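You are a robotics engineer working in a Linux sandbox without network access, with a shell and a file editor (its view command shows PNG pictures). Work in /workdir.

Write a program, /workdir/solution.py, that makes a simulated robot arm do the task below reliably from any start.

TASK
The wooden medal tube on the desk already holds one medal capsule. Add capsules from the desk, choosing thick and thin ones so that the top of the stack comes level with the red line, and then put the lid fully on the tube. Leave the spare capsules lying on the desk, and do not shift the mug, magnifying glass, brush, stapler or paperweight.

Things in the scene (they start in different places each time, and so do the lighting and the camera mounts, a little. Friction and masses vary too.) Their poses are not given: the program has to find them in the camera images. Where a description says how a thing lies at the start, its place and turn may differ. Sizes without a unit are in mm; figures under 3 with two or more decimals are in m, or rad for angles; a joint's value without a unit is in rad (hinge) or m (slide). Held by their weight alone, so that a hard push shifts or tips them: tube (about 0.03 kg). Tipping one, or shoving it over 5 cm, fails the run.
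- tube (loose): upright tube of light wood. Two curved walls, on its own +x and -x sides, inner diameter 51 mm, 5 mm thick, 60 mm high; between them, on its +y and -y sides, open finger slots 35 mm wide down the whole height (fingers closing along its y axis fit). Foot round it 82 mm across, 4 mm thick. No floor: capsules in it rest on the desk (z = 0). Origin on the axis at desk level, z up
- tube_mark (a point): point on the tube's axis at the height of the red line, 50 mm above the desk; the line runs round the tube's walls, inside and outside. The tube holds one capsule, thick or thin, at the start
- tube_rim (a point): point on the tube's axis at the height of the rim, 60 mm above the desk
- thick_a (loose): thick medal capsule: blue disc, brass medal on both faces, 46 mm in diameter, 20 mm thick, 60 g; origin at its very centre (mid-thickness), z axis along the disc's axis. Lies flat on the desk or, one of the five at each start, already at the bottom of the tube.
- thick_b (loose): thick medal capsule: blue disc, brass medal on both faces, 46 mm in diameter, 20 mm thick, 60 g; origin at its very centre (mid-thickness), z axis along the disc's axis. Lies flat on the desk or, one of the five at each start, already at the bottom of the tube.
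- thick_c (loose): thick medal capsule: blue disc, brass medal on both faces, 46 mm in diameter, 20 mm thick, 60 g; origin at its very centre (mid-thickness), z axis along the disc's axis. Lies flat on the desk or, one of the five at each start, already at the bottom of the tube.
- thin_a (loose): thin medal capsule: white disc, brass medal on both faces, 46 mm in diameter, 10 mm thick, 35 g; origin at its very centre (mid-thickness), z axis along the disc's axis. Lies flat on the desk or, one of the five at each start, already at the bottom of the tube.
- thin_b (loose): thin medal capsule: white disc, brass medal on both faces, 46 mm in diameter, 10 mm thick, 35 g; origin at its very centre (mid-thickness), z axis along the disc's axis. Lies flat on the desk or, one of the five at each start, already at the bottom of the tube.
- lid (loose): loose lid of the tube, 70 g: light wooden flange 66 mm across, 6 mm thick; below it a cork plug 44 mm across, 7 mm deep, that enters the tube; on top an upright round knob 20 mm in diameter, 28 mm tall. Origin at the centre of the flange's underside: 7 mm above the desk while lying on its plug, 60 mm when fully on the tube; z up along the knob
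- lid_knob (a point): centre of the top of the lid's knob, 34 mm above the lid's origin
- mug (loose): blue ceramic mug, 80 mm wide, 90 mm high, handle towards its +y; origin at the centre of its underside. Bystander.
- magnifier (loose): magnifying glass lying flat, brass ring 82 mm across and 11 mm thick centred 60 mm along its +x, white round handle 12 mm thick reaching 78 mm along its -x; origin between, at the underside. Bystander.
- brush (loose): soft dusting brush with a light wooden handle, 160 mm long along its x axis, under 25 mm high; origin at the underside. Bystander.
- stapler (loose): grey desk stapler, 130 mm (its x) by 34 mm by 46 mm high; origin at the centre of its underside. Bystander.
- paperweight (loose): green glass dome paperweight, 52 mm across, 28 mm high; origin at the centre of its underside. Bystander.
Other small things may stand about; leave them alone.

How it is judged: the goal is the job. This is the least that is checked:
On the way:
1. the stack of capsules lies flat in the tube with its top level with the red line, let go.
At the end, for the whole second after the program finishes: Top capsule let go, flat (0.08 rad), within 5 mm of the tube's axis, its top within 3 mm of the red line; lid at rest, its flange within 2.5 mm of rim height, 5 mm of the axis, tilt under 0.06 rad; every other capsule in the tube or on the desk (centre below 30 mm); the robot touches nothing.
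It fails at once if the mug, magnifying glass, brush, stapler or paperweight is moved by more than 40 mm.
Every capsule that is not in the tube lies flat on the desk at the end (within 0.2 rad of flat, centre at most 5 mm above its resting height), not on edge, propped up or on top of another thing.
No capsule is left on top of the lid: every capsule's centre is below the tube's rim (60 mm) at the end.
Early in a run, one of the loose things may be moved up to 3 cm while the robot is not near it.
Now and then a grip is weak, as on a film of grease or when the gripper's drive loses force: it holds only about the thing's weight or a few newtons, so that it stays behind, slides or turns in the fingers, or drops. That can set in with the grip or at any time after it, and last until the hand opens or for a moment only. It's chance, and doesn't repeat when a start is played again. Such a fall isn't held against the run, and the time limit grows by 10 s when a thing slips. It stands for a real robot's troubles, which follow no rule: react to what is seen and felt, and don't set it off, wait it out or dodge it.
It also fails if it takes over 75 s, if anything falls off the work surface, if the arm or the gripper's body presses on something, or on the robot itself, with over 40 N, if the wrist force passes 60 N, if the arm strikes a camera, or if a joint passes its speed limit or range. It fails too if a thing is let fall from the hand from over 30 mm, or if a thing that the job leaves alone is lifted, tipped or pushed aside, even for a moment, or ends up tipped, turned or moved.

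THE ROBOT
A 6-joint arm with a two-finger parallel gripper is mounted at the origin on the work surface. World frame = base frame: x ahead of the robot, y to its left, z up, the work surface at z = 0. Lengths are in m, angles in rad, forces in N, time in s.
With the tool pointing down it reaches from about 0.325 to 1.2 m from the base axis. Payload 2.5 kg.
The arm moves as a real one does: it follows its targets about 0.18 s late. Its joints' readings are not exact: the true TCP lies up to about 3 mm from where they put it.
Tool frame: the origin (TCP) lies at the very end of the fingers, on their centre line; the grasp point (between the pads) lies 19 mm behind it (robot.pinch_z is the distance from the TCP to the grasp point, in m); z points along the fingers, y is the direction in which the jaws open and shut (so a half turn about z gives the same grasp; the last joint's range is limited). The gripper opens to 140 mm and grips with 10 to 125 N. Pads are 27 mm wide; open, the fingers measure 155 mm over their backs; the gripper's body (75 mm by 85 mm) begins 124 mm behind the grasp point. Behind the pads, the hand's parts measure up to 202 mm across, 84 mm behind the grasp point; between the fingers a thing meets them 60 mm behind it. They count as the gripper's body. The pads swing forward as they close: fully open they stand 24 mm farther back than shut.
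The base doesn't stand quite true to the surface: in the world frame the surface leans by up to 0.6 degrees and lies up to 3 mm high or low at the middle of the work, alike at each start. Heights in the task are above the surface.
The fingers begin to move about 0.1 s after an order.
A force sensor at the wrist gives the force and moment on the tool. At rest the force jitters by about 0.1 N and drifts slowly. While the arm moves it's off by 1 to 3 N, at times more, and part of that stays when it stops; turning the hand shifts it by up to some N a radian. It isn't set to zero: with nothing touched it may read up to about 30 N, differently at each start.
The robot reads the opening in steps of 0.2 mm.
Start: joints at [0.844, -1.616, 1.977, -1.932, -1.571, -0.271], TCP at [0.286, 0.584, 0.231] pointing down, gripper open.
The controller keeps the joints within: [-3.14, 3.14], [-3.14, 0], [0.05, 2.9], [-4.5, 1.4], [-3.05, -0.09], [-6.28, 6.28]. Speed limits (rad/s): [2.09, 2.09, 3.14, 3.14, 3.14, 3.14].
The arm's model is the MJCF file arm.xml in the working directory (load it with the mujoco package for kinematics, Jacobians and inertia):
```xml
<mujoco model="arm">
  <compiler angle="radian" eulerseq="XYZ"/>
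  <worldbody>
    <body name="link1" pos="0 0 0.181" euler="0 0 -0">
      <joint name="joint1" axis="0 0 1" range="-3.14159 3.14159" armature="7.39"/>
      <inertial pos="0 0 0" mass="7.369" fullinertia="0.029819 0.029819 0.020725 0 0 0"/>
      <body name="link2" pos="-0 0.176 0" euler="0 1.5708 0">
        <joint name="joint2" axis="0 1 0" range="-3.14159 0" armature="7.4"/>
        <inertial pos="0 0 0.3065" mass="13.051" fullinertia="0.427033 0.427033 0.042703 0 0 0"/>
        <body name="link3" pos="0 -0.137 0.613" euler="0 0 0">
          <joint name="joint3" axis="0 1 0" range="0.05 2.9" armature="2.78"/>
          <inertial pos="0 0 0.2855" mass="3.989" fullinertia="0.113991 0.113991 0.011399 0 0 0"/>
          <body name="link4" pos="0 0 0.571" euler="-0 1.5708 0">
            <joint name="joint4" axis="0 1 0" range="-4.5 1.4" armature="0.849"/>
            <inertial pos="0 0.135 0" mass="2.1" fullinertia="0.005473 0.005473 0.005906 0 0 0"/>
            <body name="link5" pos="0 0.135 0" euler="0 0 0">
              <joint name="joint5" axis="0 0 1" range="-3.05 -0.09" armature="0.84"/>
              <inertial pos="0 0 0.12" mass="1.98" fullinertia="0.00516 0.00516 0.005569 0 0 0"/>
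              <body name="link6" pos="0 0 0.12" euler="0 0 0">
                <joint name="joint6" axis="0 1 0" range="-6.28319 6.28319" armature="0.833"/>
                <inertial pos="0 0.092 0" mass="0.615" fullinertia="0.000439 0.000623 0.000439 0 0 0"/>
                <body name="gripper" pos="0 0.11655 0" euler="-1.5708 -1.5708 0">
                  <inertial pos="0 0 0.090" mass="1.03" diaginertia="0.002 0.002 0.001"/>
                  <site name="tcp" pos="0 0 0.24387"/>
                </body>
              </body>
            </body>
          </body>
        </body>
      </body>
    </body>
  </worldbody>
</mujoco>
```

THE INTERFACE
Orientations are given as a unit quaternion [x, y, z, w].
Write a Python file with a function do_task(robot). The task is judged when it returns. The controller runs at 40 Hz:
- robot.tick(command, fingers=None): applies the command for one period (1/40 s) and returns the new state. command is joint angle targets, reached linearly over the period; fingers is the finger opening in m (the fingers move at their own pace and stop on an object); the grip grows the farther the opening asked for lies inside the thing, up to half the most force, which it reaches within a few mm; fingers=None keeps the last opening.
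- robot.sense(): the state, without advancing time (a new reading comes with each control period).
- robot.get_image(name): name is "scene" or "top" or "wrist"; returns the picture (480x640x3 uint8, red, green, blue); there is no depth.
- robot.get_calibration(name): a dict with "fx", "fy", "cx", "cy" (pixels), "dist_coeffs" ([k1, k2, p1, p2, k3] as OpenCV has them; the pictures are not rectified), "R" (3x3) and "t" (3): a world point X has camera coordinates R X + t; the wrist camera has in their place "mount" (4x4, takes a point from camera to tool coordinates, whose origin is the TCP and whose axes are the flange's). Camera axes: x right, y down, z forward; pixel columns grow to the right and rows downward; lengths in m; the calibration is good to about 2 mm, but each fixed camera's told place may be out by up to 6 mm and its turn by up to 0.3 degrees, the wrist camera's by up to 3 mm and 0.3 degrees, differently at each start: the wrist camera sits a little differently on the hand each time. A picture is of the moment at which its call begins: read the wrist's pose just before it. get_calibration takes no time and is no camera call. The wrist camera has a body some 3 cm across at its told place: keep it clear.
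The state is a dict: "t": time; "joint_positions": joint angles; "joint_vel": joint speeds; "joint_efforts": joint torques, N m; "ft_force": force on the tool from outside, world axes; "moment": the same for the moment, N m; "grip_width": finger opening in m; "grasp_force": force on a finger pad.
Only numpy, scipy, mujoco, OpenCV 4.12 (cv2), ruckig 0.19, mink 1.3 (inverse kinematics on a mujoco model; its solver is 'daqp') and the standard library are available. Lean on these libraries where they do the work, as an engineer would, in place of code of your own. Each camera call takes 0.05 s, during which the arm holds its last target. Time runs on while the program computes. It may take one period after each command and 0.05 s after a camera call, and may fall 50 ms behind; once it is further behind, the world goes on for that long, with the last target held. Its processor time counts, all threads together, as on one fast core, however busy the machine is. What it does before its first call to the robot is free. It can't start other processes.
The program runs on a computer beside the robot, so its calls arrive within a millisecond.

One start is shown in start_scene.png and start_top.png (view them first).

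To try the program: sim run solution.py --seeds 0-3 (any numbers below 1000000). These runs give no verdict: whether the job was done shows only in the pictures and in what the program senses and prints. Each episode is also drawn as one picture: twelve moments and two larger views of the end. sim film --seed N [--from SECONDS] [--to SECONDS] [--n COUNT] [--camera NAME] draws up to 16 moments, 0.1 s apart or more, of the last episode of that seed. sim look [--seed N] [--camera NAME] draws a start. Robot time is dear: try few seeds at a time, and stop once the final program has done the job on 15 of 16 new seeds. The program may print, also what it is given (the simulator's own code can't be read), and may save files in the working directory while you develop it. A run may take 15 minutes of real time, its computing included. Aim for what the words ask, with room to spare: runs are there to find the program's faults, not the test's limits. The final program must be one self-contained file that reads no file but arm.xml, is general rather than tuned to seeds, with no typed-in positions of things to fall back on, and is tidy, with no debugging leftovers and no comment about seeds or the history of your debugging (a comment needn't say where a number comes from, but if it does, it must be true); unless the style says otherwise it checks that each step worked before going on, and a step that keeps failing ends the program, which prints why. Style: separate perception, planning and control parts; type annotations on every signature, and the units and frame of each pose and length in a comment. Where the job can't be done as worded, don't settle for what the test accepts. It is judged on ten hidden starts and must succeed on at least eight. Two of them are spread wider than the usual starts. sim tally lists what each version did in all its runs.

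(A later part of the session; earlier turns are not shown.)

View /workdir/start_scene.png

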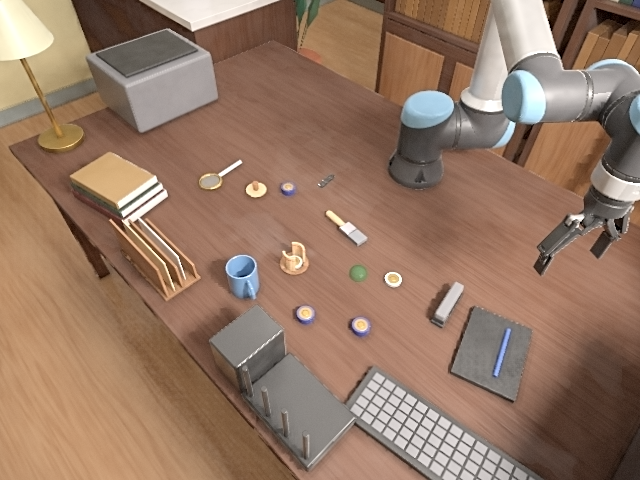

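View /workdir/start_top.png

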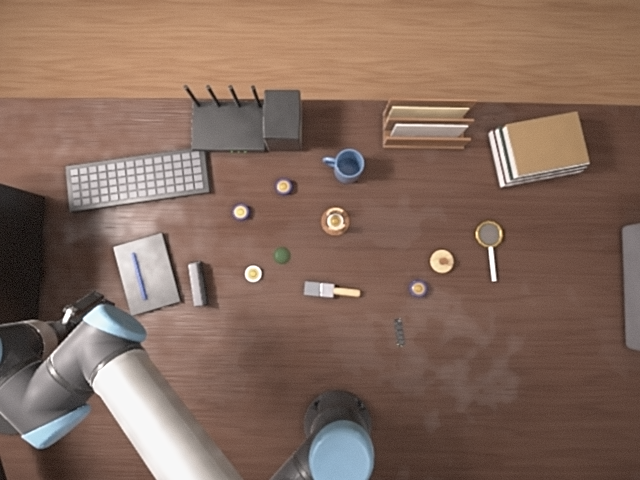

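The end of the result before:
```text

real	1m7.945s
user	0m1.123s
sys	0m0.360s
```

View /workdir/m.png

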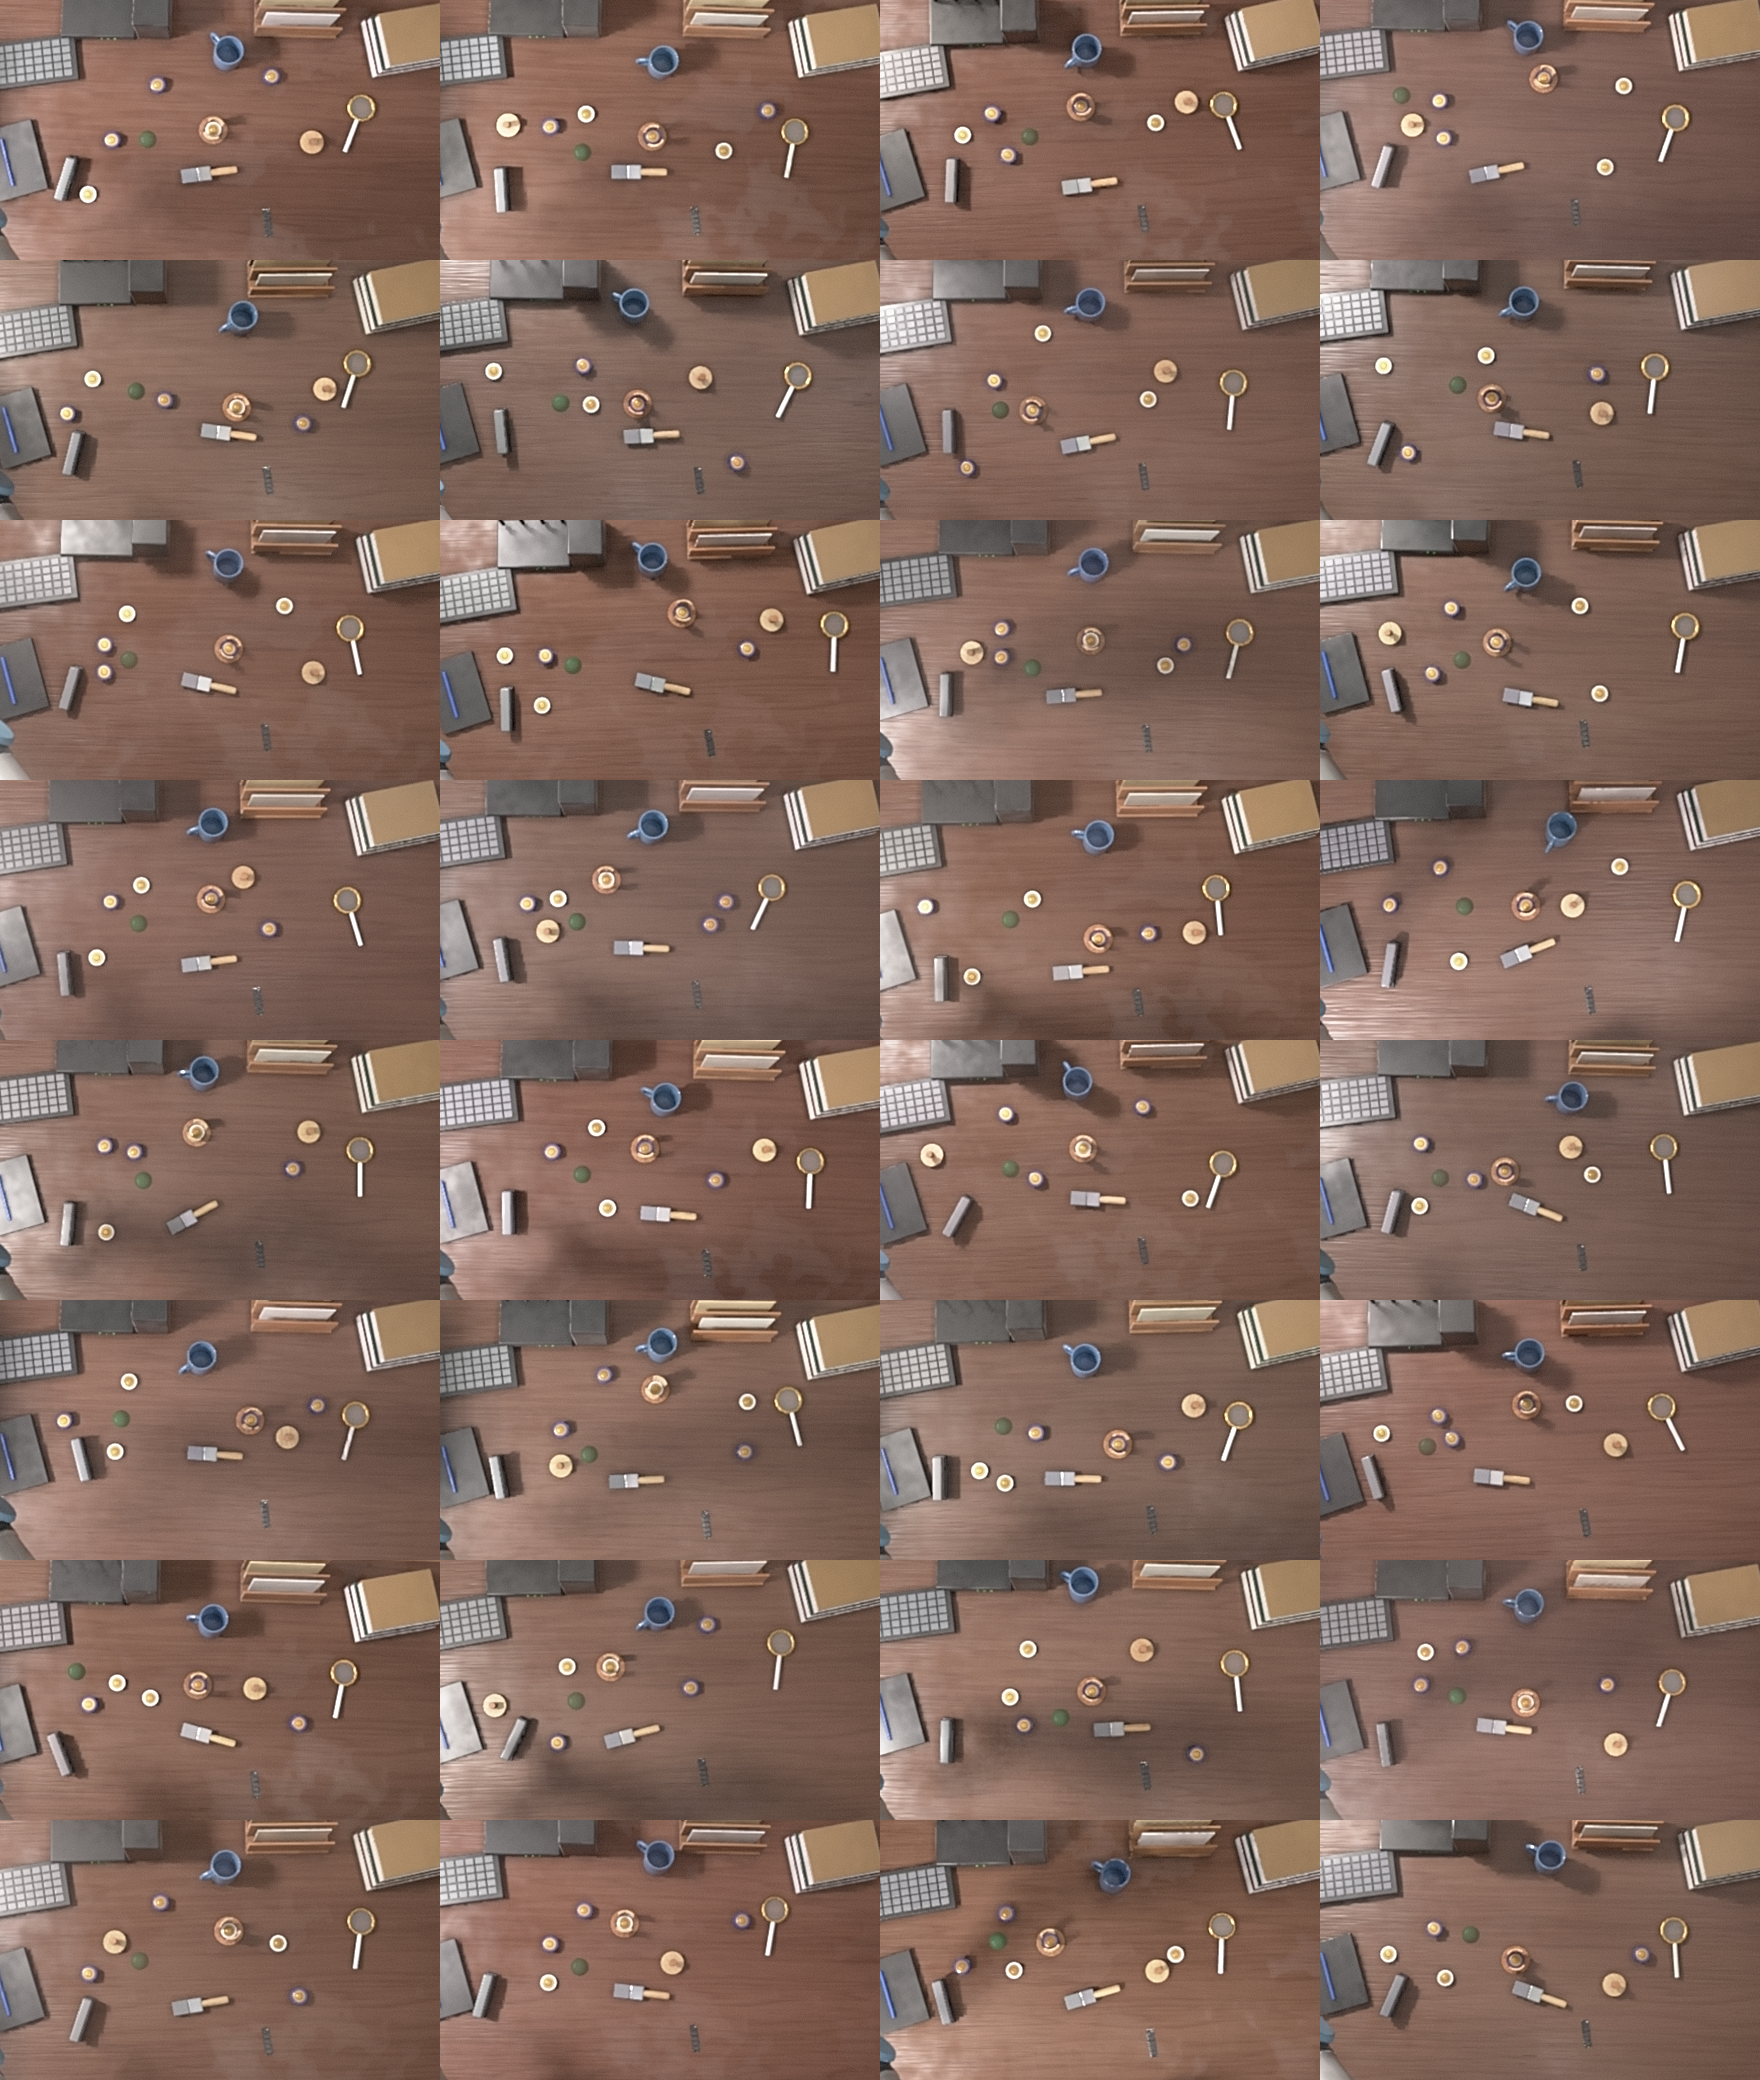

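```bash
cd /workdir; cat > dev/c.py <<'E'
import pickle,cv2,numpy as np
np.set_printoptions(precision=2,suppress=True,linewidth=200)
d=pickle.load(open('dev/p1.pkl','rb')); c=d['cal']['top']
K=np.array([[c['fx'],0,c['cx']],[0,c['fy'],c['cy']],[0,0,1]])
res=.0025
xs=np.arange(.2,.9,res); ys=np.arange(-.65,.65,res)
P=np.stack(np.broadcast_arrays(xs[:,None],ys[None],.015),-1)
uv=cv2.projectPoints(P.reshape(-1,3),cv2.Rodrigues(c['R'])[0],c['t'],K,c['dist_coeffs'])[0].reshape(len(xs),len(ys),2).astype('f')
M=np.array([[1/3,1/3,1/3],[3,-3,0],[0,3,-3]],'f')
def feat(o):
    bg=cv2.medianBlur(o,61)
    return (np.log(o.astype('f')+10)-np.log(bg.astype('f')+10))@M.T
T={'thick':[(16,(.5,-.1,.7)),(24,(0,-.6,-1.)),(29,(0,0,0))],
'thin':[(15,(.6,-.2,.7)),(23,(.8,-.6,-.2)),(29,(0,0,0))],
'lid':[(10,(.3,.2,.4)),(33,(.6,-.1,.6)),(39,(0,0,0))],
'tube':[(15,(.2,0,.8)),(24,(.1,-.1,0)),(31,(.45,.1,.5)),(41,(.2,.35,.4)),(47,(0,0,0))]}
def tmpl(rings):
    n=int(rings[-1][0]/1000/res); g=np.arange(-n,n+1)*res*1000; r=np.hypot(g[:,None],g[None])
    t=np.zeros(r.shape+(3,),'f')
    for R,col in rings[::-1]: t[r<=R]=col
    return cv2.GaussianBlur(t,(0,0),.8),n
out=[];prof={k:[] for k in T}
for s in range(1,41):
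    o=cv2.remap(cv2.imread(f'dev/top/{s}.png')[:,:,::-1],uv,None,cv2.INTER_LINEAR); F=feat(o); v=o[:,:,::-1].copy(); line=f'{s}'
    for k,col in zip(T,[(255,0,0),(255,255,255),(0,255,255),(0,0,255)]):
        t,n=tmpl(T[k]); S=cv2.matchTemplate(F,t,cv2.TM_CCORR_NORMED); sc=[]
        for j in range({'thick':4,'thin':3}.get(k,2)):
            _,m,_,(x,y)=cv2.minMaxLoc(S); cv2.circle(S,(x,y),14,0,-1); sc.append(m)
            if j==0:
                cv2.circle(v,(x+n,y+n),n,col,1); prof[k].append(cv2.warpPolar(F,(20,32),(x+n,y+n),20,cv2.INTER_LINEAR).mean(0))
        line+=f' {k}{np.array(sc)}'
    print(line); out.append(v[::-1,::-1])
for k in T: print(k);print(np.median(prof[k],0).T)
cv2.imwrite('m.png',np.vstack([np.hstack(out[k:k+4]) for k in range(0,24,4)]))
E
python dev/c.py
```

```text
1 thick[0.75 0.72 0.65 0.61] thin[0.93 0.92 0.62] lid[0.86 0.62] tube[0.65 0.59]
2 thick[0.78 0.77 0.67 0.66] thin[0.91 0.91 0.67] lid[0.76 0.56] tube[0.54 0.51]
3 thick[0.79 0.74 0.69 0.64] thin[0.91 0.9  0.62] lid[0.54 0.52] tube[0.52 0.43]
4 thick[0.79 0.76 0.76 0.67] thin[0.92 0.74 0.68] lid[0.8  0.66] tube[0.62 0.56]
5 thick[0.76 0.73 0.67 0.66] thin[0.92 0.9  0.74] lid[0.67 0.54] tube[0.42 0.41]
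6 thick[0.79 0.77 0.63 0.6 ] thin[0.9  0.89 0.68] lid[0.82 0.55] tube[0.59 0.58]
7 thick[0.78 0.78 0.75 0.64] thin[0.83 0.79 0.71] lid[0.75 0.56] tube[0.5  0.48]
8 thick[0.79 0.77 0.68 0.65] thin[0.91 0.85 0.68] lid[0.6  0.48] tube[0.5  0.45]
9 thick[0.75 0.74 0.68 0.67] thin[0.9  0.9  0.71] lid[0.7  0.51] tube[0.44 0.44]
10 thick[0.75 0.73 0.62 0.61] thin[0.95 0.93 0.76] lid[0.76 0.68] tube[0.63 0.53]
11 thick[0.79 0.76 0.7  0.68] thin[0.91 0.76 0.69] lid[0.8  0.65] tube[0.68 0.6 ]
12 thick[0.76 0.72 0.63 0.62] thin[0.91 0.91 0.63] lid[0.82 0.63] tube[0.59 0.54]
13 thick[0.77 0.74 0.65 0.64] thin[0.93 0.93 0.71] lid[0.84 0.53] tube[0.59 0.44]
14 thick[0.75 0.73 0.63 0.61] thin[0.93 0.92 0.65] lid[0.83 0.48] tube[0.6  0.48]
15 thick[0.75 0.74 0.65 0.65] thin[0.92 0.88 0.78] lid[0.78 0.56] tube[0.52 0.52]
16 thick[0.77 0.73 0.68 0.67] thin[0.92 0.91 0.72] lid[0.69 0.6 ] tube[0.57 0.43]
17 thick[0.77 0.76 0.73 0.6 ] thin[0.92 0.81 0.7 ] lid[0.75 0.63] tube[0.58 0.5 ]
18 thick[0.73 0.73 0.63 0.63] thin[0.93 0.91 0.66] lid[0.72 0.56] tube[0.47 0.46]
19 thick[0.78 0.74 0.66 0.64] thin[0.94 0.93 0.74] lid[0.85 0.57] tube[0.63 0.52]
20 thick[0.79 0.78 0.71 0.65] thin[0.91 0.86 0.68] lid[0.78 0.65] tube[0.63 0.56]
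21 thick[0.78 0.68 0.66 0.62] thin[0.92 0.9  0.75] lid[0.73 0.53] tube[0.49 0.48]
22 thick[0.74 0.72 0.67 0.61] thin[0.92 0.9  0.7 ] lid[0.75 0.56] tube[0.47 0.46]
23 thick[0.81 0.77 0.76 0.57] thin[0.92 0.75 0.68] lid[0.83 0.66] tube[0.6  0.59]
24 thick[0.8  0.77 0.67 0.67] thin[0.9  0.87 0.72] lid[0.74 0.55] tube[0.5  0.48]
25 thick[0.78 0.77 0.72 0.67] thin[0.91 0.86 0.7 ] lid[0.63 0.62] tube[0.62 0.48]
26 thick[0.76 0.69 0.62 0.59] thin[0.91 0.91 0.73] lid[0.86 0.56] tube[0.66 0.61]
27 thick[0.79 0.72 0.68 0.67] thin[0.93 0.89 0.68] lid[0.85 0.52] tube[0.58 0.53]
28 thick[0.81 0.79 0.78 0.63] thin[0.91 0.69 0.65] lid[0.74 0.6 ] tube[0.58 0.54]
29 thick[0.76 0.75 0.66 0.64] thin[0.91 0.9  0.74] lid[0.83 0.56] tube[0.59 0.57]
30 thick[0.8  0.78 0.64 0.63] thin[0.89 0.89 0.68] lid[0.79 0.49] tube[0.52 0.46]
31 thick[0.79 0.74 0.69 0.68] thin[0.9  0.88 0.7 ] lid[0.78 0.49] tube[0.52 0.46]
32 thick[0.8  0.77 0.74 0.67] thin[0.91 0.78 0.66] lid[0.64 0.63] tube[0.62 0.48]
33 thick[0.77 0.73 0.68 0.67] thin[0.92 0.9  0.68] lid[0.85 0.49] tube[0.65 0.5 ]
34 thick[0.78 0.77 0.75 0.64] thin[0.92 0.8  0.69] lid[0.86 0.71] tube[0.71 0.61]
35 thick[0.8  0.78 0.78 0.64] thin[0.87 0.78 0.67] lid[0.7  0.56] tube[0.49 0.47]
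36 thick[0.78 0.78 0.75 0.67] thin[0.88 0.83 0.71] lid[0.74 0.55] tube[0.46 0.44]
37 thick[0.78 0.76 0.69 0.67] thin[0.85 0.84 0.71] lid[0.65 0.59] tube[0.6  0.59]
38 thick[0.79 0.75 0.66 0.64] thin[0.91 0.89 0.67] lid[0.83 0.48] tube[0.6 0.5]
39 thick[0.78 0.71 0.69 0.66] thin[0.92 0.83 0.74] lid[0.66 0.61] tube[0.58 0.44]
40 thick[0.79 0.76 0.68 0.67] thin[0.92 0.88 0.71] lid[0.77 0.49] tube[0.49 0.49]
thick
[[ 0.46  0.46  0.44  0.4   0.42  0.5   0.5   0.39  0.16 -0.03 -0.15 -0.18 -0.16 -0.13 -0.11 -0.1  -0.08 -0.05 -0.03 -0.01]
 [-0.16 -0.16 -0.14 -0.14 -0.17 -0.25 -0.3  -0.3  -0.26 -0.19 -0.12 -0.08 -0.05 -0.03 -0.01 -0.   -0.   -0.   -0.01 -0.01]
 [ 0.83  0.82  0.82  0.74  0.53  0.25 -0.03 -0.29 -0.51 -0.64 -0.64 -0.49 -0.3  -0.16 -0.06 -0.01  0.01  0.01  0.01  0.01]]
thin
[[ 0.51  0.5   0.45  0.4   0.41  0.49  0.6   0.71  0.75  0.62  0.22 -0.15 -0.2  -0.11 -0.06 -0.03 -0.02 -0.01  0.    0.  ]
 [-0.29 -0.3  -0.29 -0.28 -0.32 -0.4  -0.49 -0.62 -0.68 -0.58 -0.36 -0.11 -0.02 -0.01 -0.01 -0.01  0.    0.   -0.   -0.  ]
 [ 0.8   0.8   0.81  0.79  0.65  0.4   0.15 -0.06 -0.21 -0.22 -0.13 -0.04 -0.01 -0.01 -0.01 -0.01 -0.01 -0.   -0.   -0.  ]]
lid
[[ 0.35  0.34  0.32  0.34  0.39  0.44  0.47  0.49  0.51  0.54  0.57  0.59  0.55  0.35  0.04 -0.19 -0.23 -0.17 -0.11 -0.08]
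 [ 0.    0.01  0.01 -0.03 -0.1  -0.18 -0.23 -0.27 -0.29 -0.3  -0.31 -0.33 -0.31 -0.21 -0.06  0.07  0.1   0.06  0.03  0.01]
 [ 0.33  0.34  0.35  0.37  0.36  0.33  0.31  0.29  0.28  0.26  0.22  0.18  0.14  0.17  0.24  0.3   0.21  0.11  0.04  0.02]]
tube
[[ 0.37  0.36  0.33  0.32  0.34  0.39  0.44  0.49  0.53  0.5   0.47  0.5   0.48  0.34  0.06 -0.13 -0.18 -0.12 -0.11 -0.08]
 [-0.03 -0.01 -0.02 -0.04 -0.06 -0.13 -0.22 -0.2  -0.22 -0.23 -0.2  -0.19 -0.19 -0.13 -0.01  0.07  0.09  0.07  0.03  0.02]
 [ 0.36  0.38  0.41  0.42  0.39  0.36  0.27  0.21  0.19  0.17  0.16  0.16  0.15  0.17  0.24  0.28  0.2   0.11  0.05  0.02]]
```

```bash
cd /workdir; python - <<'E'
s=open('dev/c.py').read()
s=s[:s.index("T={'thick'")]
s+='''
T={'thick':[[.46,.44,.42,.5,.16,-.15,-.1],[-.16,-.14,-.17,-.3,-.26,-.12,-.05],[.83,.82,.53,-.03,-.51,-.64,-.3]],
'thin':[[.51,.45,.41,.6,.75,.22,-.1],[-.29,-.29,-.32,-.49,-.68,-.36,0],[.8,.8,.65,.15,-.21,-.13,0]],
'lid':[[.35,.32,.39,.47,.51,.57,.55,.04,-.15],[0,0,-.1,-.23,-.29,-.31,-.31,-.06,.1],[.33,.35,.36,.31,.28,.22,.14,.24,.21]],
'tube':[[.2,.2,.2,.1,.1,.3,.3,.2,0,-.1],[0,0,0,0,0,.1,.2,.3,.2,0],[.7,.7,.5,.2,0,.2,.4,.4,.3,0]]}
def tmpl(p):
    p=np.array(p); n=2*p.shape[1]; g=np.arange(-n,n+1); r=np.hypot(g[:,None],g[None])/2
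    return np.dstack([np.interp(r,np.arange(len(q)+1),np.r_[q,0]) for q in p]).astype('f'),n
D=[]
for s in range(1,41):
    o=cv2.remap(cv2.imread(f'dev/top/{s}.png')[:,:,::-1],uv,None,cv2.INTER_LINEAR); D.append((o,feat(o)))
for it in range(3):
  out=[];prof={k:[] for k in T}
  for s,(o,F) in enumerate(D,1):
    v=o[:,:,::-1].copy(); line=f'{s}'; used=[]
    for k,col in zip(T,[(255,0,0),(255,255,255),(0,255,255),(0,0,255)]):
        t,n=tmpl(T[k]); S=cv2.matchTemplate(F,t,cv2.TM_CCORR_NORMED); sc=[]
        if k=='tube' and it==0:
            for x,y in used: cv2.circle(S,(x-n,y-n),14,0,-1)
        for j in range({'thick':4,'thin':3}.get(k,2)):
            _,m,_,(x,y)=cv2.minMaxLoc(S); cv2.circle(S,(x,y),14,0,-1); sc.append(m)
            if j==0:
                used.append((x+n,y+n)); cv2.circle(v,(x+n,y+n),n,col,1); prof[k].append(cv2.warpPolar(F,(20,32),(x+n,y+n),20,cv2.INTER_LINEAR).mean(0))
        line+=f' {k}{np.array(sc)}'
    if it==2: print(line)
    out.append(v[::-1,::-1][20:260,40:480])
  for k in T: T[k]=np.mean(prof[k],0).T[:,::2][:,:len(T[k][0])]
for k in T: print(k);print(T[k])
cv2.imwrite('m.png',np.vstack([np.hstack(out[k:k+4]) for k in range(0,40,4)]))
'''
open('dev/c.py','w').write(s)
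E
python dev/c.py
```

View /workdir/m.png

```text
1 thick[0.92 0.88 0.67 0.64] thin[0.94 0.92 0.57] lid[0.92 0.55] tube[0.78 0.6 ]
2 thick[0.95 0.95 0.69 0.69] thin[0.96 0.95 0.67] lid[0.9  0.55] tube[0.76 0.66]
3 thick[0.95 0.88 0.71 0.66] thin[0.96 0.96 0.59] lid[0.81 0.55] tube[0.68 0.63]
4 thick[0.95 0.9  0.89 0.68] thin[0.96 0.65 0.64] lid[0.92 0.68] tube[0.77 0.76]
5 thick[0.92 0.88 0.7  0.7 ] thin[0.97 0.96 0.68] lid[0.91 0.54] tube[0.77 0.65]
6 thick[0.95 0.92 0.65 0.63] thin[0.93 0.93 0.65] lid[0.95 0.54] tube[0.81 0.64]
7 thick[0.95 0.92 0.9  0.64] thin[0.86 0.77 0.71] lid[0.93 0.73] tube[0.81 0.81]
8 thick[0.94 0.9  0.68 0.68] thin[0.97 0.93 0.71] lid[0.81 0.55] tube[0.69 0.68]
9 thick[0.89 0.88 0.69 0.68] thin[0.97 0.95 0.69] lid[0.94 0.54] tube[0.8  0.65]
10 thick[0.92 0.91 0.66 0.66] thin[0.97 0.96 0.75] lid[0.93 0.58] tube[0.8  0.74]
11 thick[0.95 0.9  0.84 0.71] thin[0.95 0.64 0.63] lid[0.92 0.68] tube[0.82 0.79]
12 thick[0.93 0.89 0.67 0.66] thin[0.94 0.93 0.61] lid[0.89 0.56] tube[0.75 0.58]
13 thick[0.91 0.89 0.68 0.68] thin[0.98 0.97 0.7 ] lid[0.95 0.57] tube[0.81 0.64]
14 thick[0.94 0.88 0.68 0.68] thin[0.96 0.94 0.61] lid[0.92 0.56] tube[0.77 0.6 ]
15 thick[0.92 0.91 0.69 0.68] thin[0.98 0.94 0.76] lid[0.95 0.58] tube[0.8  0.74]
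16 thick[0.94 0.89 0.71 0.7 ] thin[0.96 0.95 0.71] lid[0.94 0.53] tube[0.8  0.61]
17 thick[0.95 0.93 0.9  0.65] thin[0.94 0.74 0.69] lid[0.91 0.75] tube[0.84 0.75]
18 thick[0.89 0.88 0.68 0.67] thin[0.96 0.95 0.65] lid[0.87 0.55] tube[0.73 0.67]
19 thick[0.95 0.91 0.69 0.68] thin[0.98 0.97 0.73] lid[0.92 0.57] tube[0.77 0.69]
20 thick[0.95 0.95 0.88 0.69] thin[0.95 0.75 0.65] lid[0.88 0.71] tube[0.83 0.74]
21 thick[0.95 0.81 0.7  0.66] thin[0.97 0.94 0.76] lid[0.95 0.54] tube[0.8 0.7]
22 thick[0.94 0.9  0.7  0.65] thin[0.97 0.97 0.68] lid[0.94 0.61] tube[0.82 0.65]
23 thick[0.96 0.93 0.93 0.62] thin[0.89 0.67 0.67] lid[0.96 0.72] tube[0.82 0.82]
24 thick[0.95 0.93 0.69 0.68] thin[0.97 0.96 0.71] lid[0.96 0.55] tube[0.83 0.71]
25 thick[0.95 0.92 0.87 0.71] thin[0.96 0.79 0.71] lid[0.86 0.74] tube[0.81 0.72]
26 thick[0.9  0.87 0.65 0.64] thin[0.94 0.9  0.69] lid[0.93 0.55] tube[0.79 0.62]
27 thick[0.96 0.88 0.7  0.7 ] thin[0.96 0.96 0.67] lid[0.96 0.56] tube[0.8  0.68]
28 thick[0.96 0.92 0.91 0.67] thin[0.96 0.65 0.63] lid[0.91 0.67] tube[0.78 0.76]
29 thick[0.95 0.91 0.69 0.66] thin[0.95 0.93 0.73] lid[0.92 0.55] tube[0.82 0.72]
30 thick[0.92 0.9  0.66 0.65] thin[0.96 0.94 0.69] lid[0.95 0.56] tube[0.81 0.58]
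31 thick[0.95 0.9  0.7  0.69] thin[0.96 0.94 0.69] lid[0.95 0.52] tube[0.79 0.64]
32 thick[0.95 0.93 0.89 0.69] thin[0.97 0.69 0.63] lid[0.78 0.7 ] tube[0.81 0.62]
33 thick[0.95 0.91 0.7  0.69] thin[0.97 0.97 0.67] lid[0.88 0.55] tube[0.75 0.62]
34 thick[0.94 0.93 0.93 0.65] thin[0.97 0.67 0.66] lid[0.96 0.75] tube[0.9  0.81]
35 thick[0.96 0.93 0.92 0.67] thin[0.95 0.72 0.68] lid[0.91 0.69] tube[0.79 0.77]
36 thick[0.93 0.93 0.91 0.69] thin[0.95 0.8  0.72] lid[0.95 0.73] tube[0.8 0.8]
37 thick[0.91 0.86 0.69 0.68] thin[0.93 0.92 0.63] lid[0.86 0.49] tube[0.71 0.59]
38 thick[0.94 0.89 0.68 0.66] thin[0.95 0.93 0.63] lid[0.94 0.55] tube[0.8  0.59]
39 thick[0.95 0.89 0.87 0.68] thin[0.97 0.74 0.74] lid[0.89 0.74] tube[0.89 0.75]
40 thick[0.95 0.95 0.7  0.7 ] thin[0.97 0.94 0.71] lid[0.96 0.54] tube[0.82 0.7 ]
thick
[[ 0.49  0.46  0.45  0.54  0.18 -0.14 -0.16]
 [-0.2  -0.19 -0.21 -0.32 -0.27 -0.13 -0.05]
 [ 0.83  0.8   0.54 -0.02 -0.48 -0.63 -0.31]]
thin
[[ 0.47  0.43  0.38  0.6   0.76  0.24 -0.2 ]
 [-0.26 -0.26 -0.29 -0.48 -0.67 -0.37 -0.02]
 [ 0.81  0.8   0.64  0.14 -0.21 -0.15 -0.01]]
lid
[[ 0.33  0.27  0.35  0.48  0.53  0.58  0.58  0.04 -0.24]
 [ 0.01  0.01 -0.11 -0.24 -0.31 -0.35 -0.36 -0.08  0.11]
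 [ 0.32  0.39  0.35  0.29  0.26  0.21  0.12  0.26  0.22]]
tube
[[ 0.37  0.32  0.32  0.46  0.55  0.49  0.48  0.14 -0.11 -0.13]
 [-0.06 -0.06 -0.12 -0.27 -0.35 -0.3  -0.25 -0.07  0.08  0.07]
 [ 0.48  0.51  0.48  0.28  0.17  0.16  0.15  0.23  0.21  0.09]]
```

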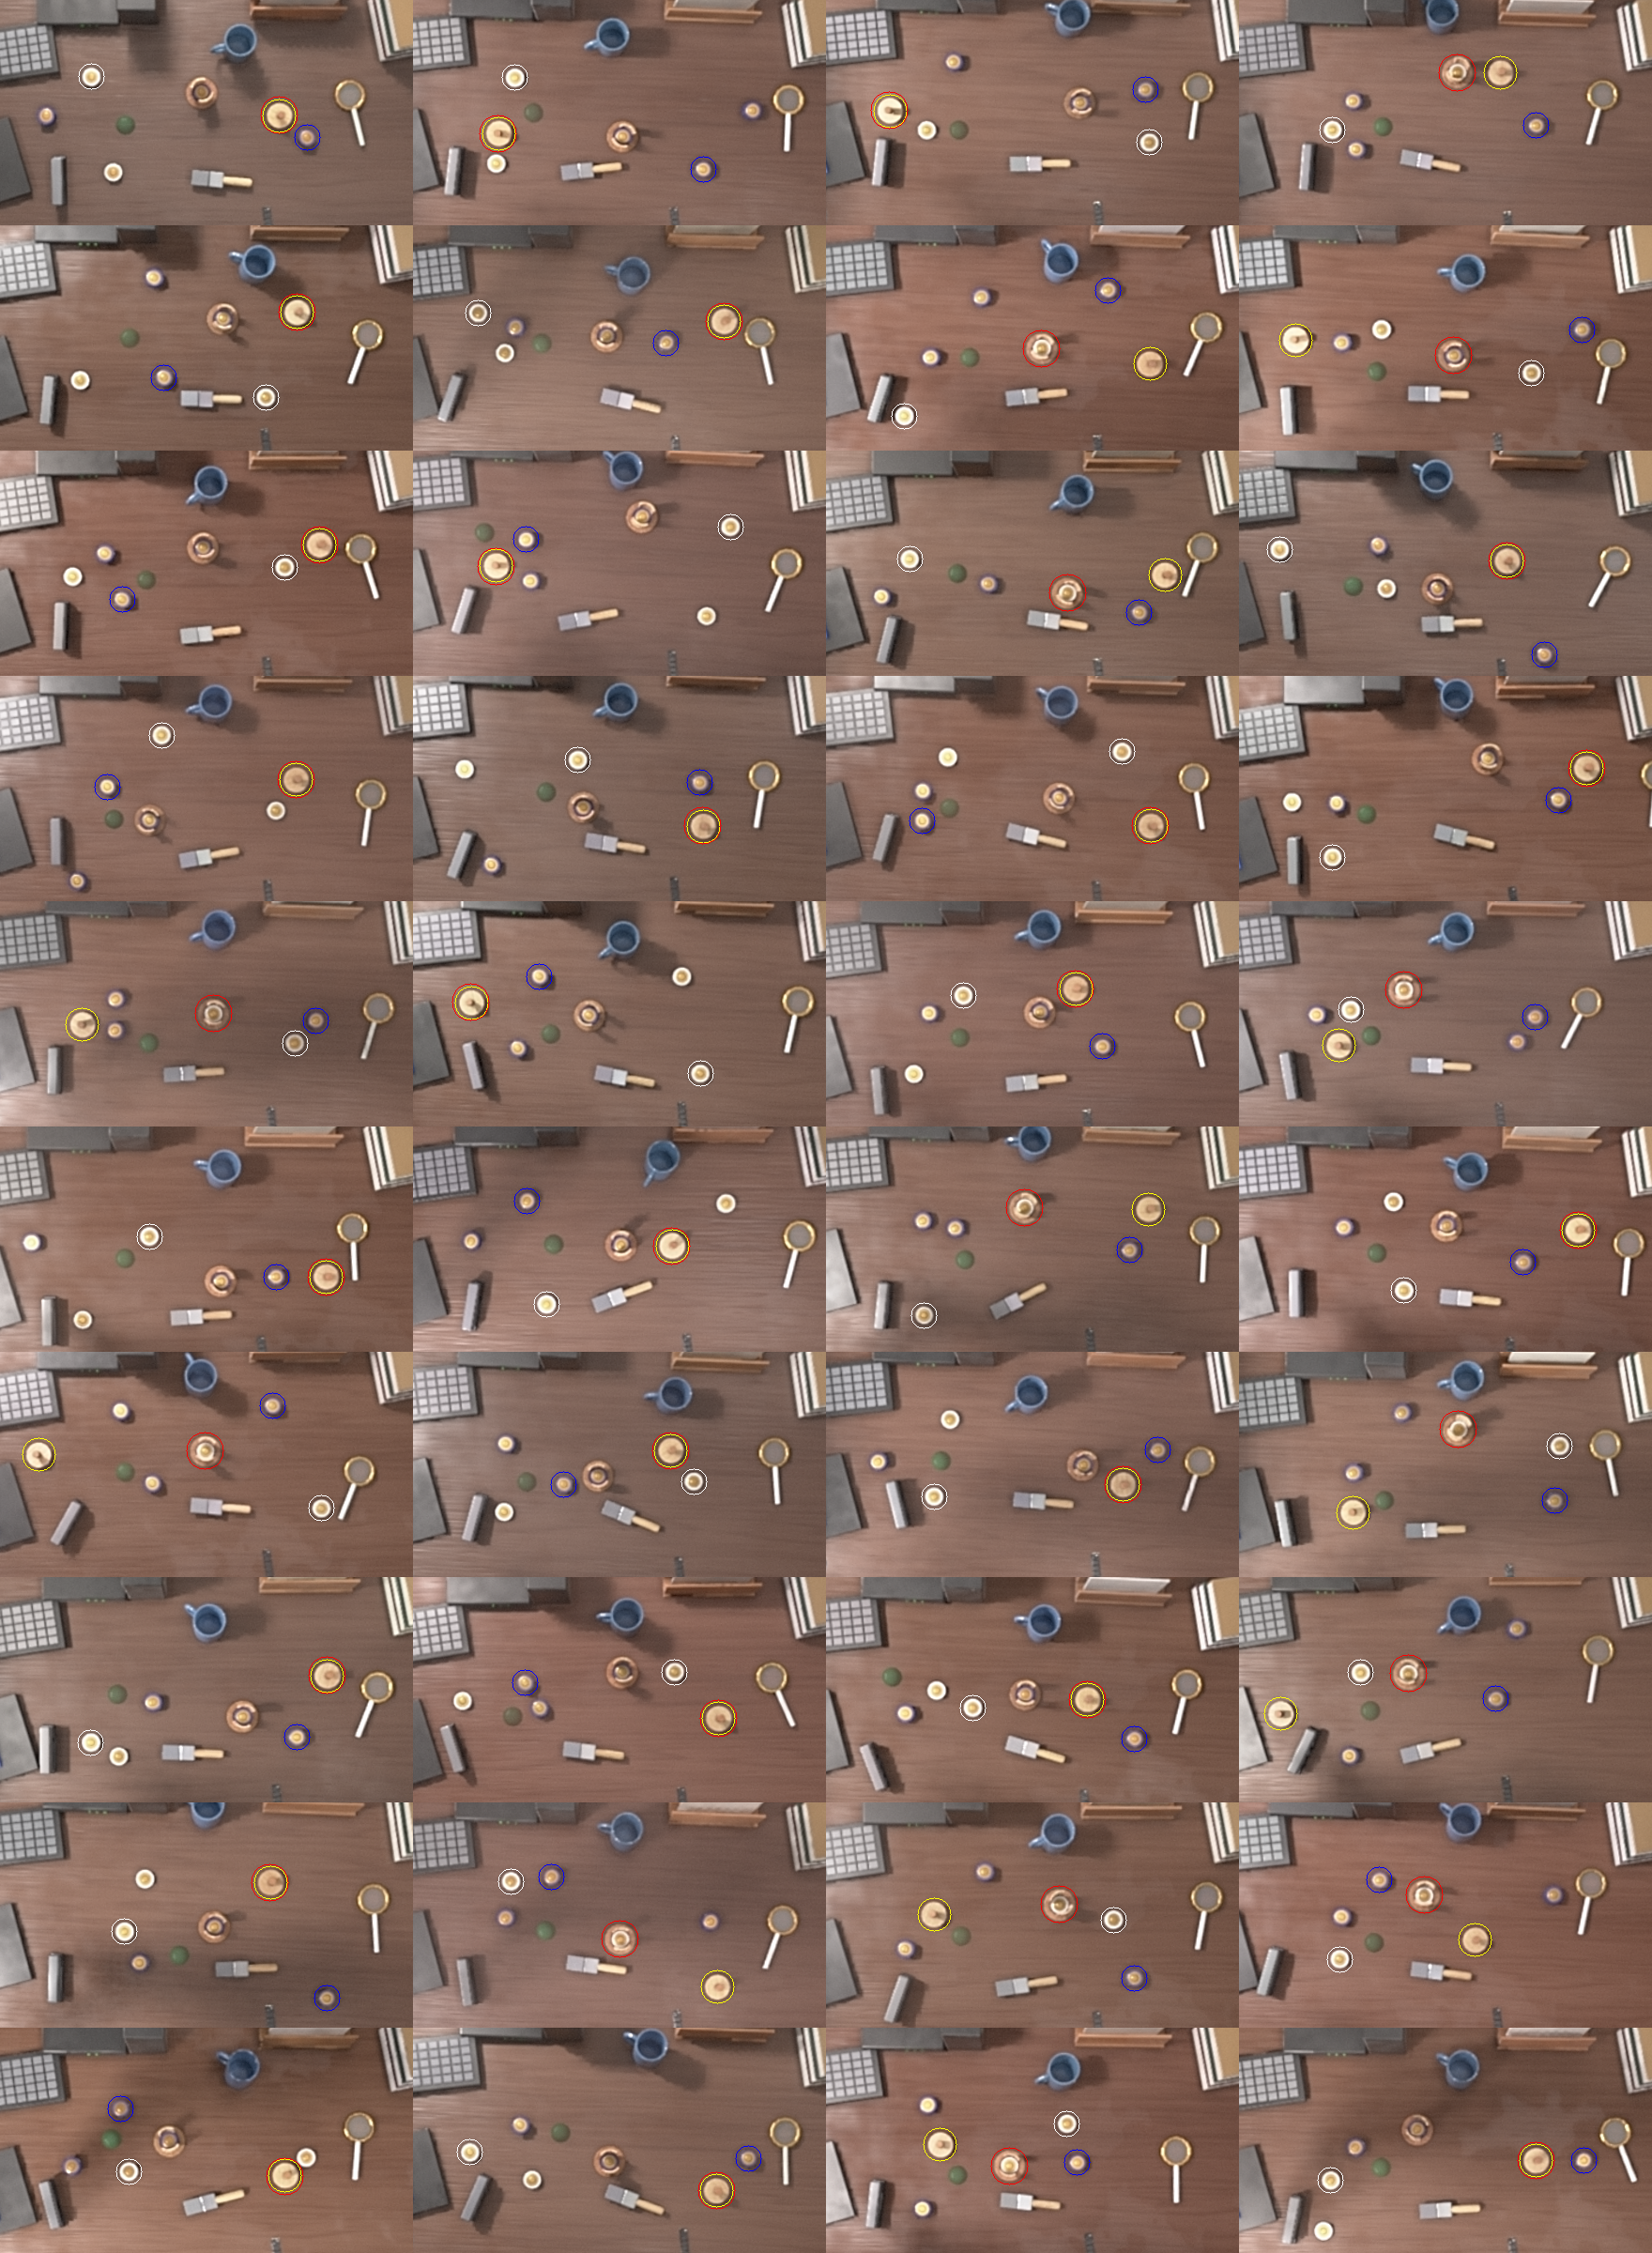

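```bash
cd /workdir; python - <<'E'
s=open('dev/c.py').read()
s=s[:s.index("for it in range(3)")]
s+='''
T['tubeB']=T['tube']; T['tubeW']=T.pop('tube')
W={4,7,11,17,20,23,25,28,32,34,35,36,39}
for it in range(3):
  prof={k:[] for k in T}
  for s,(o,F) in enumerate(D,1):
    used=[]
    for k in ['thick','thin','lid','tubeW' if s in W else 'tubeB']:
        t,n=tmpl(T[k]); S=cv2.matchTemplate(F,t,cv2.TM_CCORR_NORMED)
        if 'tube' in k: S[:,:170]=0; S[:,320:]=0; S[200:]=0
        for x,y in used: cv2.circle(S,(x-n,y-n),14,0,-1)
        _,m,_,(x,y)=cv2.minMaxLoc(S); used.append((x+n,y+n)); prof[k].append(cv2.warpPolar(F,(20,32),(x+n,y+n),20,cv2.INTER_LINEAR).mean(0))
  for k in T: T[k]=np.median(prof[k],0).T[:,::2][:,:len(T[k][0])]
for k in T: print(k,np.round(T[k].astype(float),2).tolist())
for s,(o,F) in enumerate(D,1):
    S=np.array([cv2.matchTemplate(cv2.copyMakeBorder(F,*[tmpl(T[k])[1]]*4,cv2.BORDER_REFLECT),tmpl(T[k])[0],cv2.TM_CCORR_NORMED) for k in T]); B=S.max(0); line=str(s)
    for j in range(8):
        _,m,_,(x,y)=cv2.minMaxLoc(B); cv2.circle(B,(x,y),14,0,-1); line+=f' {list(T)[S[:,y,x].argmax()]} {m:.2f}'
    print(line)
'''
open('dev/c.py','w').write(s)
E
python dev/c.py
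```

```text
thick [[0.48, 0.45, 0.44, 0.53, 0.16, -0.15, -0.16], [-0.19, -0.16, -0.18, -0.31, -0.27, -0.12, -0.05], [0.83, 0.81, 0.54, -0.03, -0.51, -0.64, -0.31]]
thin [[0.48, 0.44, 0.4, 0.59, 0.75, 0.24, -0.2], [-0.28, -0.28, -0.31, -0.49, -0.68, -0.37, -0.02], [0.8, 0.81, 0.65, 0.15, -0.21, -0.15, -0.01]]
lid [[0.36, 0.3, 0.37, 0.48, 0.53, 0.57, 0.56, 0.02, -0.24], [0.03, 0.02, -0.11, -0.26, -0.32, -0.36, -0.36, -0.06, 0.11], [0.32, 0.36, 0.36, 0.3, 0.28, 0.22, 0.14, 0.26, 0.21]]
tubeB [[0.45, 0.41, 0.31, 0.35, -0.01, 0.08, 0.32, 0.25, 0.07, -0.15], [-0.19, -0.16, -0.13, -0.22, -0.06, -0.05, -0.07, -0.01, 0.05, 0.13], [0.77, 0.75, 0.6, 0.13, -0.11, -0.13, 0.07, 0.18, 0.19, 0.16]]
tubeW [[0.39, 0.33, 0.21, 0.36, 0.6, 0.33, 0.23, 0.3, 0.14, -0.17], [-0.12, -0.12, -0.09, -0.29, -0.44, -0.23, -0.07, -0.03, 0.02, 0.14], [0.74, 0.76, 0.72, 0.25, -0.01, 0.07, 0.21, 0.19, 0.17, 0.19]]
1 thin 0.94 thick 0.92 thin 0.92 lid 0.92 thick 0.88 thin 0.59 tubeW 0.58 thin 0.57
2 thin 0.96 thick 0.95 thin 0.95 thick 0.95 lid 0.90 tubeB 0.73 tubeW 0.58 thin 0.54
3 thin 0.96 thin 0.96 thick 0.95 thick 0.88 lid 0.81 tubeB 0.72 thin 0.59 thin 0.57
4 thin 0.96 thick 0.95 lid 0.92 thick 0.90 thick 0.89 tubeW 0.82 thin 0.54 thin 0.53
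5 thin 0.97 thin 0.96 thick 0.92 lid 0.91 thick 0.88 tubeB 0.70 thin 0.60 thin 0.58
6 thick 0.95 lid 0.94 thin 0.93 thick 0.93 thin 0.92 tubeB 0.73 tubeW 0.54 thin 0.54
7 thick 0.94 lid 0.93 thick 0.92 thick 0.90 thin 0.86 tubeW 0.85 thin 0.60 thin 0.57
8 thin 0.97 thick 0.94 thin 0.94 thick 0.90 lid 0.80 tubeB 0.76 thin 0.61 thin 0.60
9 thin 0.97 thin 0.96 lid 0.94 thick 0.89 thick 0.87 tubeB 0.71 thin 0.61 thin 0.59
10 thin 0.97 thin 0.96 lid 0.93 thick 0.91 thick 0.90 tubeB 0.74 tubeW 0.58 thin 0.57
11 thick 0.95 thin 0.95 lid 0.92 thick 0.90 tubeW 0.85 thick 0.83 thin 0.59 thin 0.57
12 thin 0.94 thick 0.93 thin 0.93 lid 0.89 thick 0.89 tubeB 0.68 thin 0.60 tubeW 0.53
13 thin 0.98 thin 0.97 lid 0.95 thick 0.91 thick 0.90 tubeB 0.71 thin 0.60 tubeW 0.56
14 thin 0.96 thin 0.94 thick 0.94 lid 0.92 thick 0.88 tubeB 0.59 tubeW 0.54 thin 0.53
15 thin 0.98 lid 0.95 thin 0.95 thick 0.91 thick 0.90 tubeB 0.80 thin 0.62 thin 0.61
16 thin 0.96 thin 0.95 thick 0.94 lid 0.93 thick 0.88 tubeB 0.67 thin 0.60 thin 0.57
17 thick 0.95 thin 0.93 thick 0.93 lid 0.91 thick 0.90 tubeW 0.87 tubeW 0.59 thin 0.54
18 thin 0.96 thin 0.95 thick 0.89 thick 0.87 lid 0.87 tubeB 0.78 thin 0.60 thin 0.58
19 thin 0.98 thin 0.97 thick 0.95 lid 0.92 thick 0.90 tubeB 0.76 thin 0.62 thin 0.59
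20 thin 0.95 thick 0.95 thick 0.95 lid 0.89 tubeW 0.88 thick 0.88 thin 0.61 tubeW 0.57
21 thin 0.97 thick 0.95 lid 0.95 thin 0.93 thick 0.80 tubeB 0.78 thin 0.60 thin 0.58
22 thin 0.97 thin 0.96 lid 0.94 thick 0.94 thick 0.90 tubeB 0.73 thin 0.59 tubeW 0.57
23 thick 0.97 lid 0.96 thick 0.93 thick 0.93 thin 0.89 tubeW 0.86 thin 0.57 thin 0.55
24 thin 0.97 thin 0.96 lid 0.96 thick 0.95 thick 0.93 tubeB 0.74 thin 0.62 thin 0.57
25 thin 0.96 thick 0.94 thick 0.91 thick 0.86 lid 0.86 tubeW 0.84 thin 0.60 thin 0.57
26 thin 0.93 lid 0.93 thick 0.91 thin 0.89 thick 0.86 tubeB 0.75 tubeW 0.57 thin 0.57
27 thin 0.96 lid 0.96 thin 0.96 thick 0.96 thick 0.88 tubeB 0.78 thin 0.61 tubeW 0.60
28 thick 0.96 thin 0.96 thick 0.92 lid 0.91 thick 0.91 tubeW 0.83 thin 0.61 thin 0.59
29 thick 0.95 thin 0.95 thin 0.92 lid 0.92 thick 0.91 tubeB 0.83 thin 0.59 tubeW 0.57
30 thin 0.96 lid 0.95 thin 0.95 thick 0.92 thick 0.90 tubeB 0.65 thin 0.59 thin 0.57
31 thin 0.96 thick 0.95 lid 0.95 thin 0.94 thick 0.90 tubeB 0.71 thin 0.59 thin 0.56
32 thin 0.97 thick 0.95 thick 0.94 thick 0.89 tubeW 0.87 lid 0.78 thin 0.59 tubeW 0.56
33 thin 0.97 thin 0.97 thick 0.95 thick 0.91 lid 0.88 tubeB 0.76 thin 0.60 tubeW 0.55
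34 thin 0.97 lid 0.97 thick 0.94 thick 0.93 thick 0.93 tubeW 0.92 tubeW 0.63 thin 0.58
35 thick 0.96 thin 0.95 thick 0.93 thick 0.92 lid 0.90 tubeW 0.84 thin 0.58 thin 0.54
36 thin 0.95 lid 0.95 thick 0.93 thick 0.92 thick 0.91 tubeW 0.86 thin 0.57 thin 0.54
37 thin 0.92 thick 0.92 thin 0.92 thick 0.87 lid 0.86 tubeB 0.63 thin 0.54 thin 0.51
38 thin 0.95 thick 0.94 lid 0.94 thin 0.93 thick 0.89 tubeB 0.63 thin 0.61 thin 0.57
39 thin 0.97 thick 0.95 tubeW 0.90 lid 0.89 thick 0.88 thick 0.86 thin 0.65 thin 0.60
40 thin 0.97 lid 0.96 thick 0.95 thick 0.95 thin 0.94 tubeB 0.78 thin 0.57 tubeW 0.56
```

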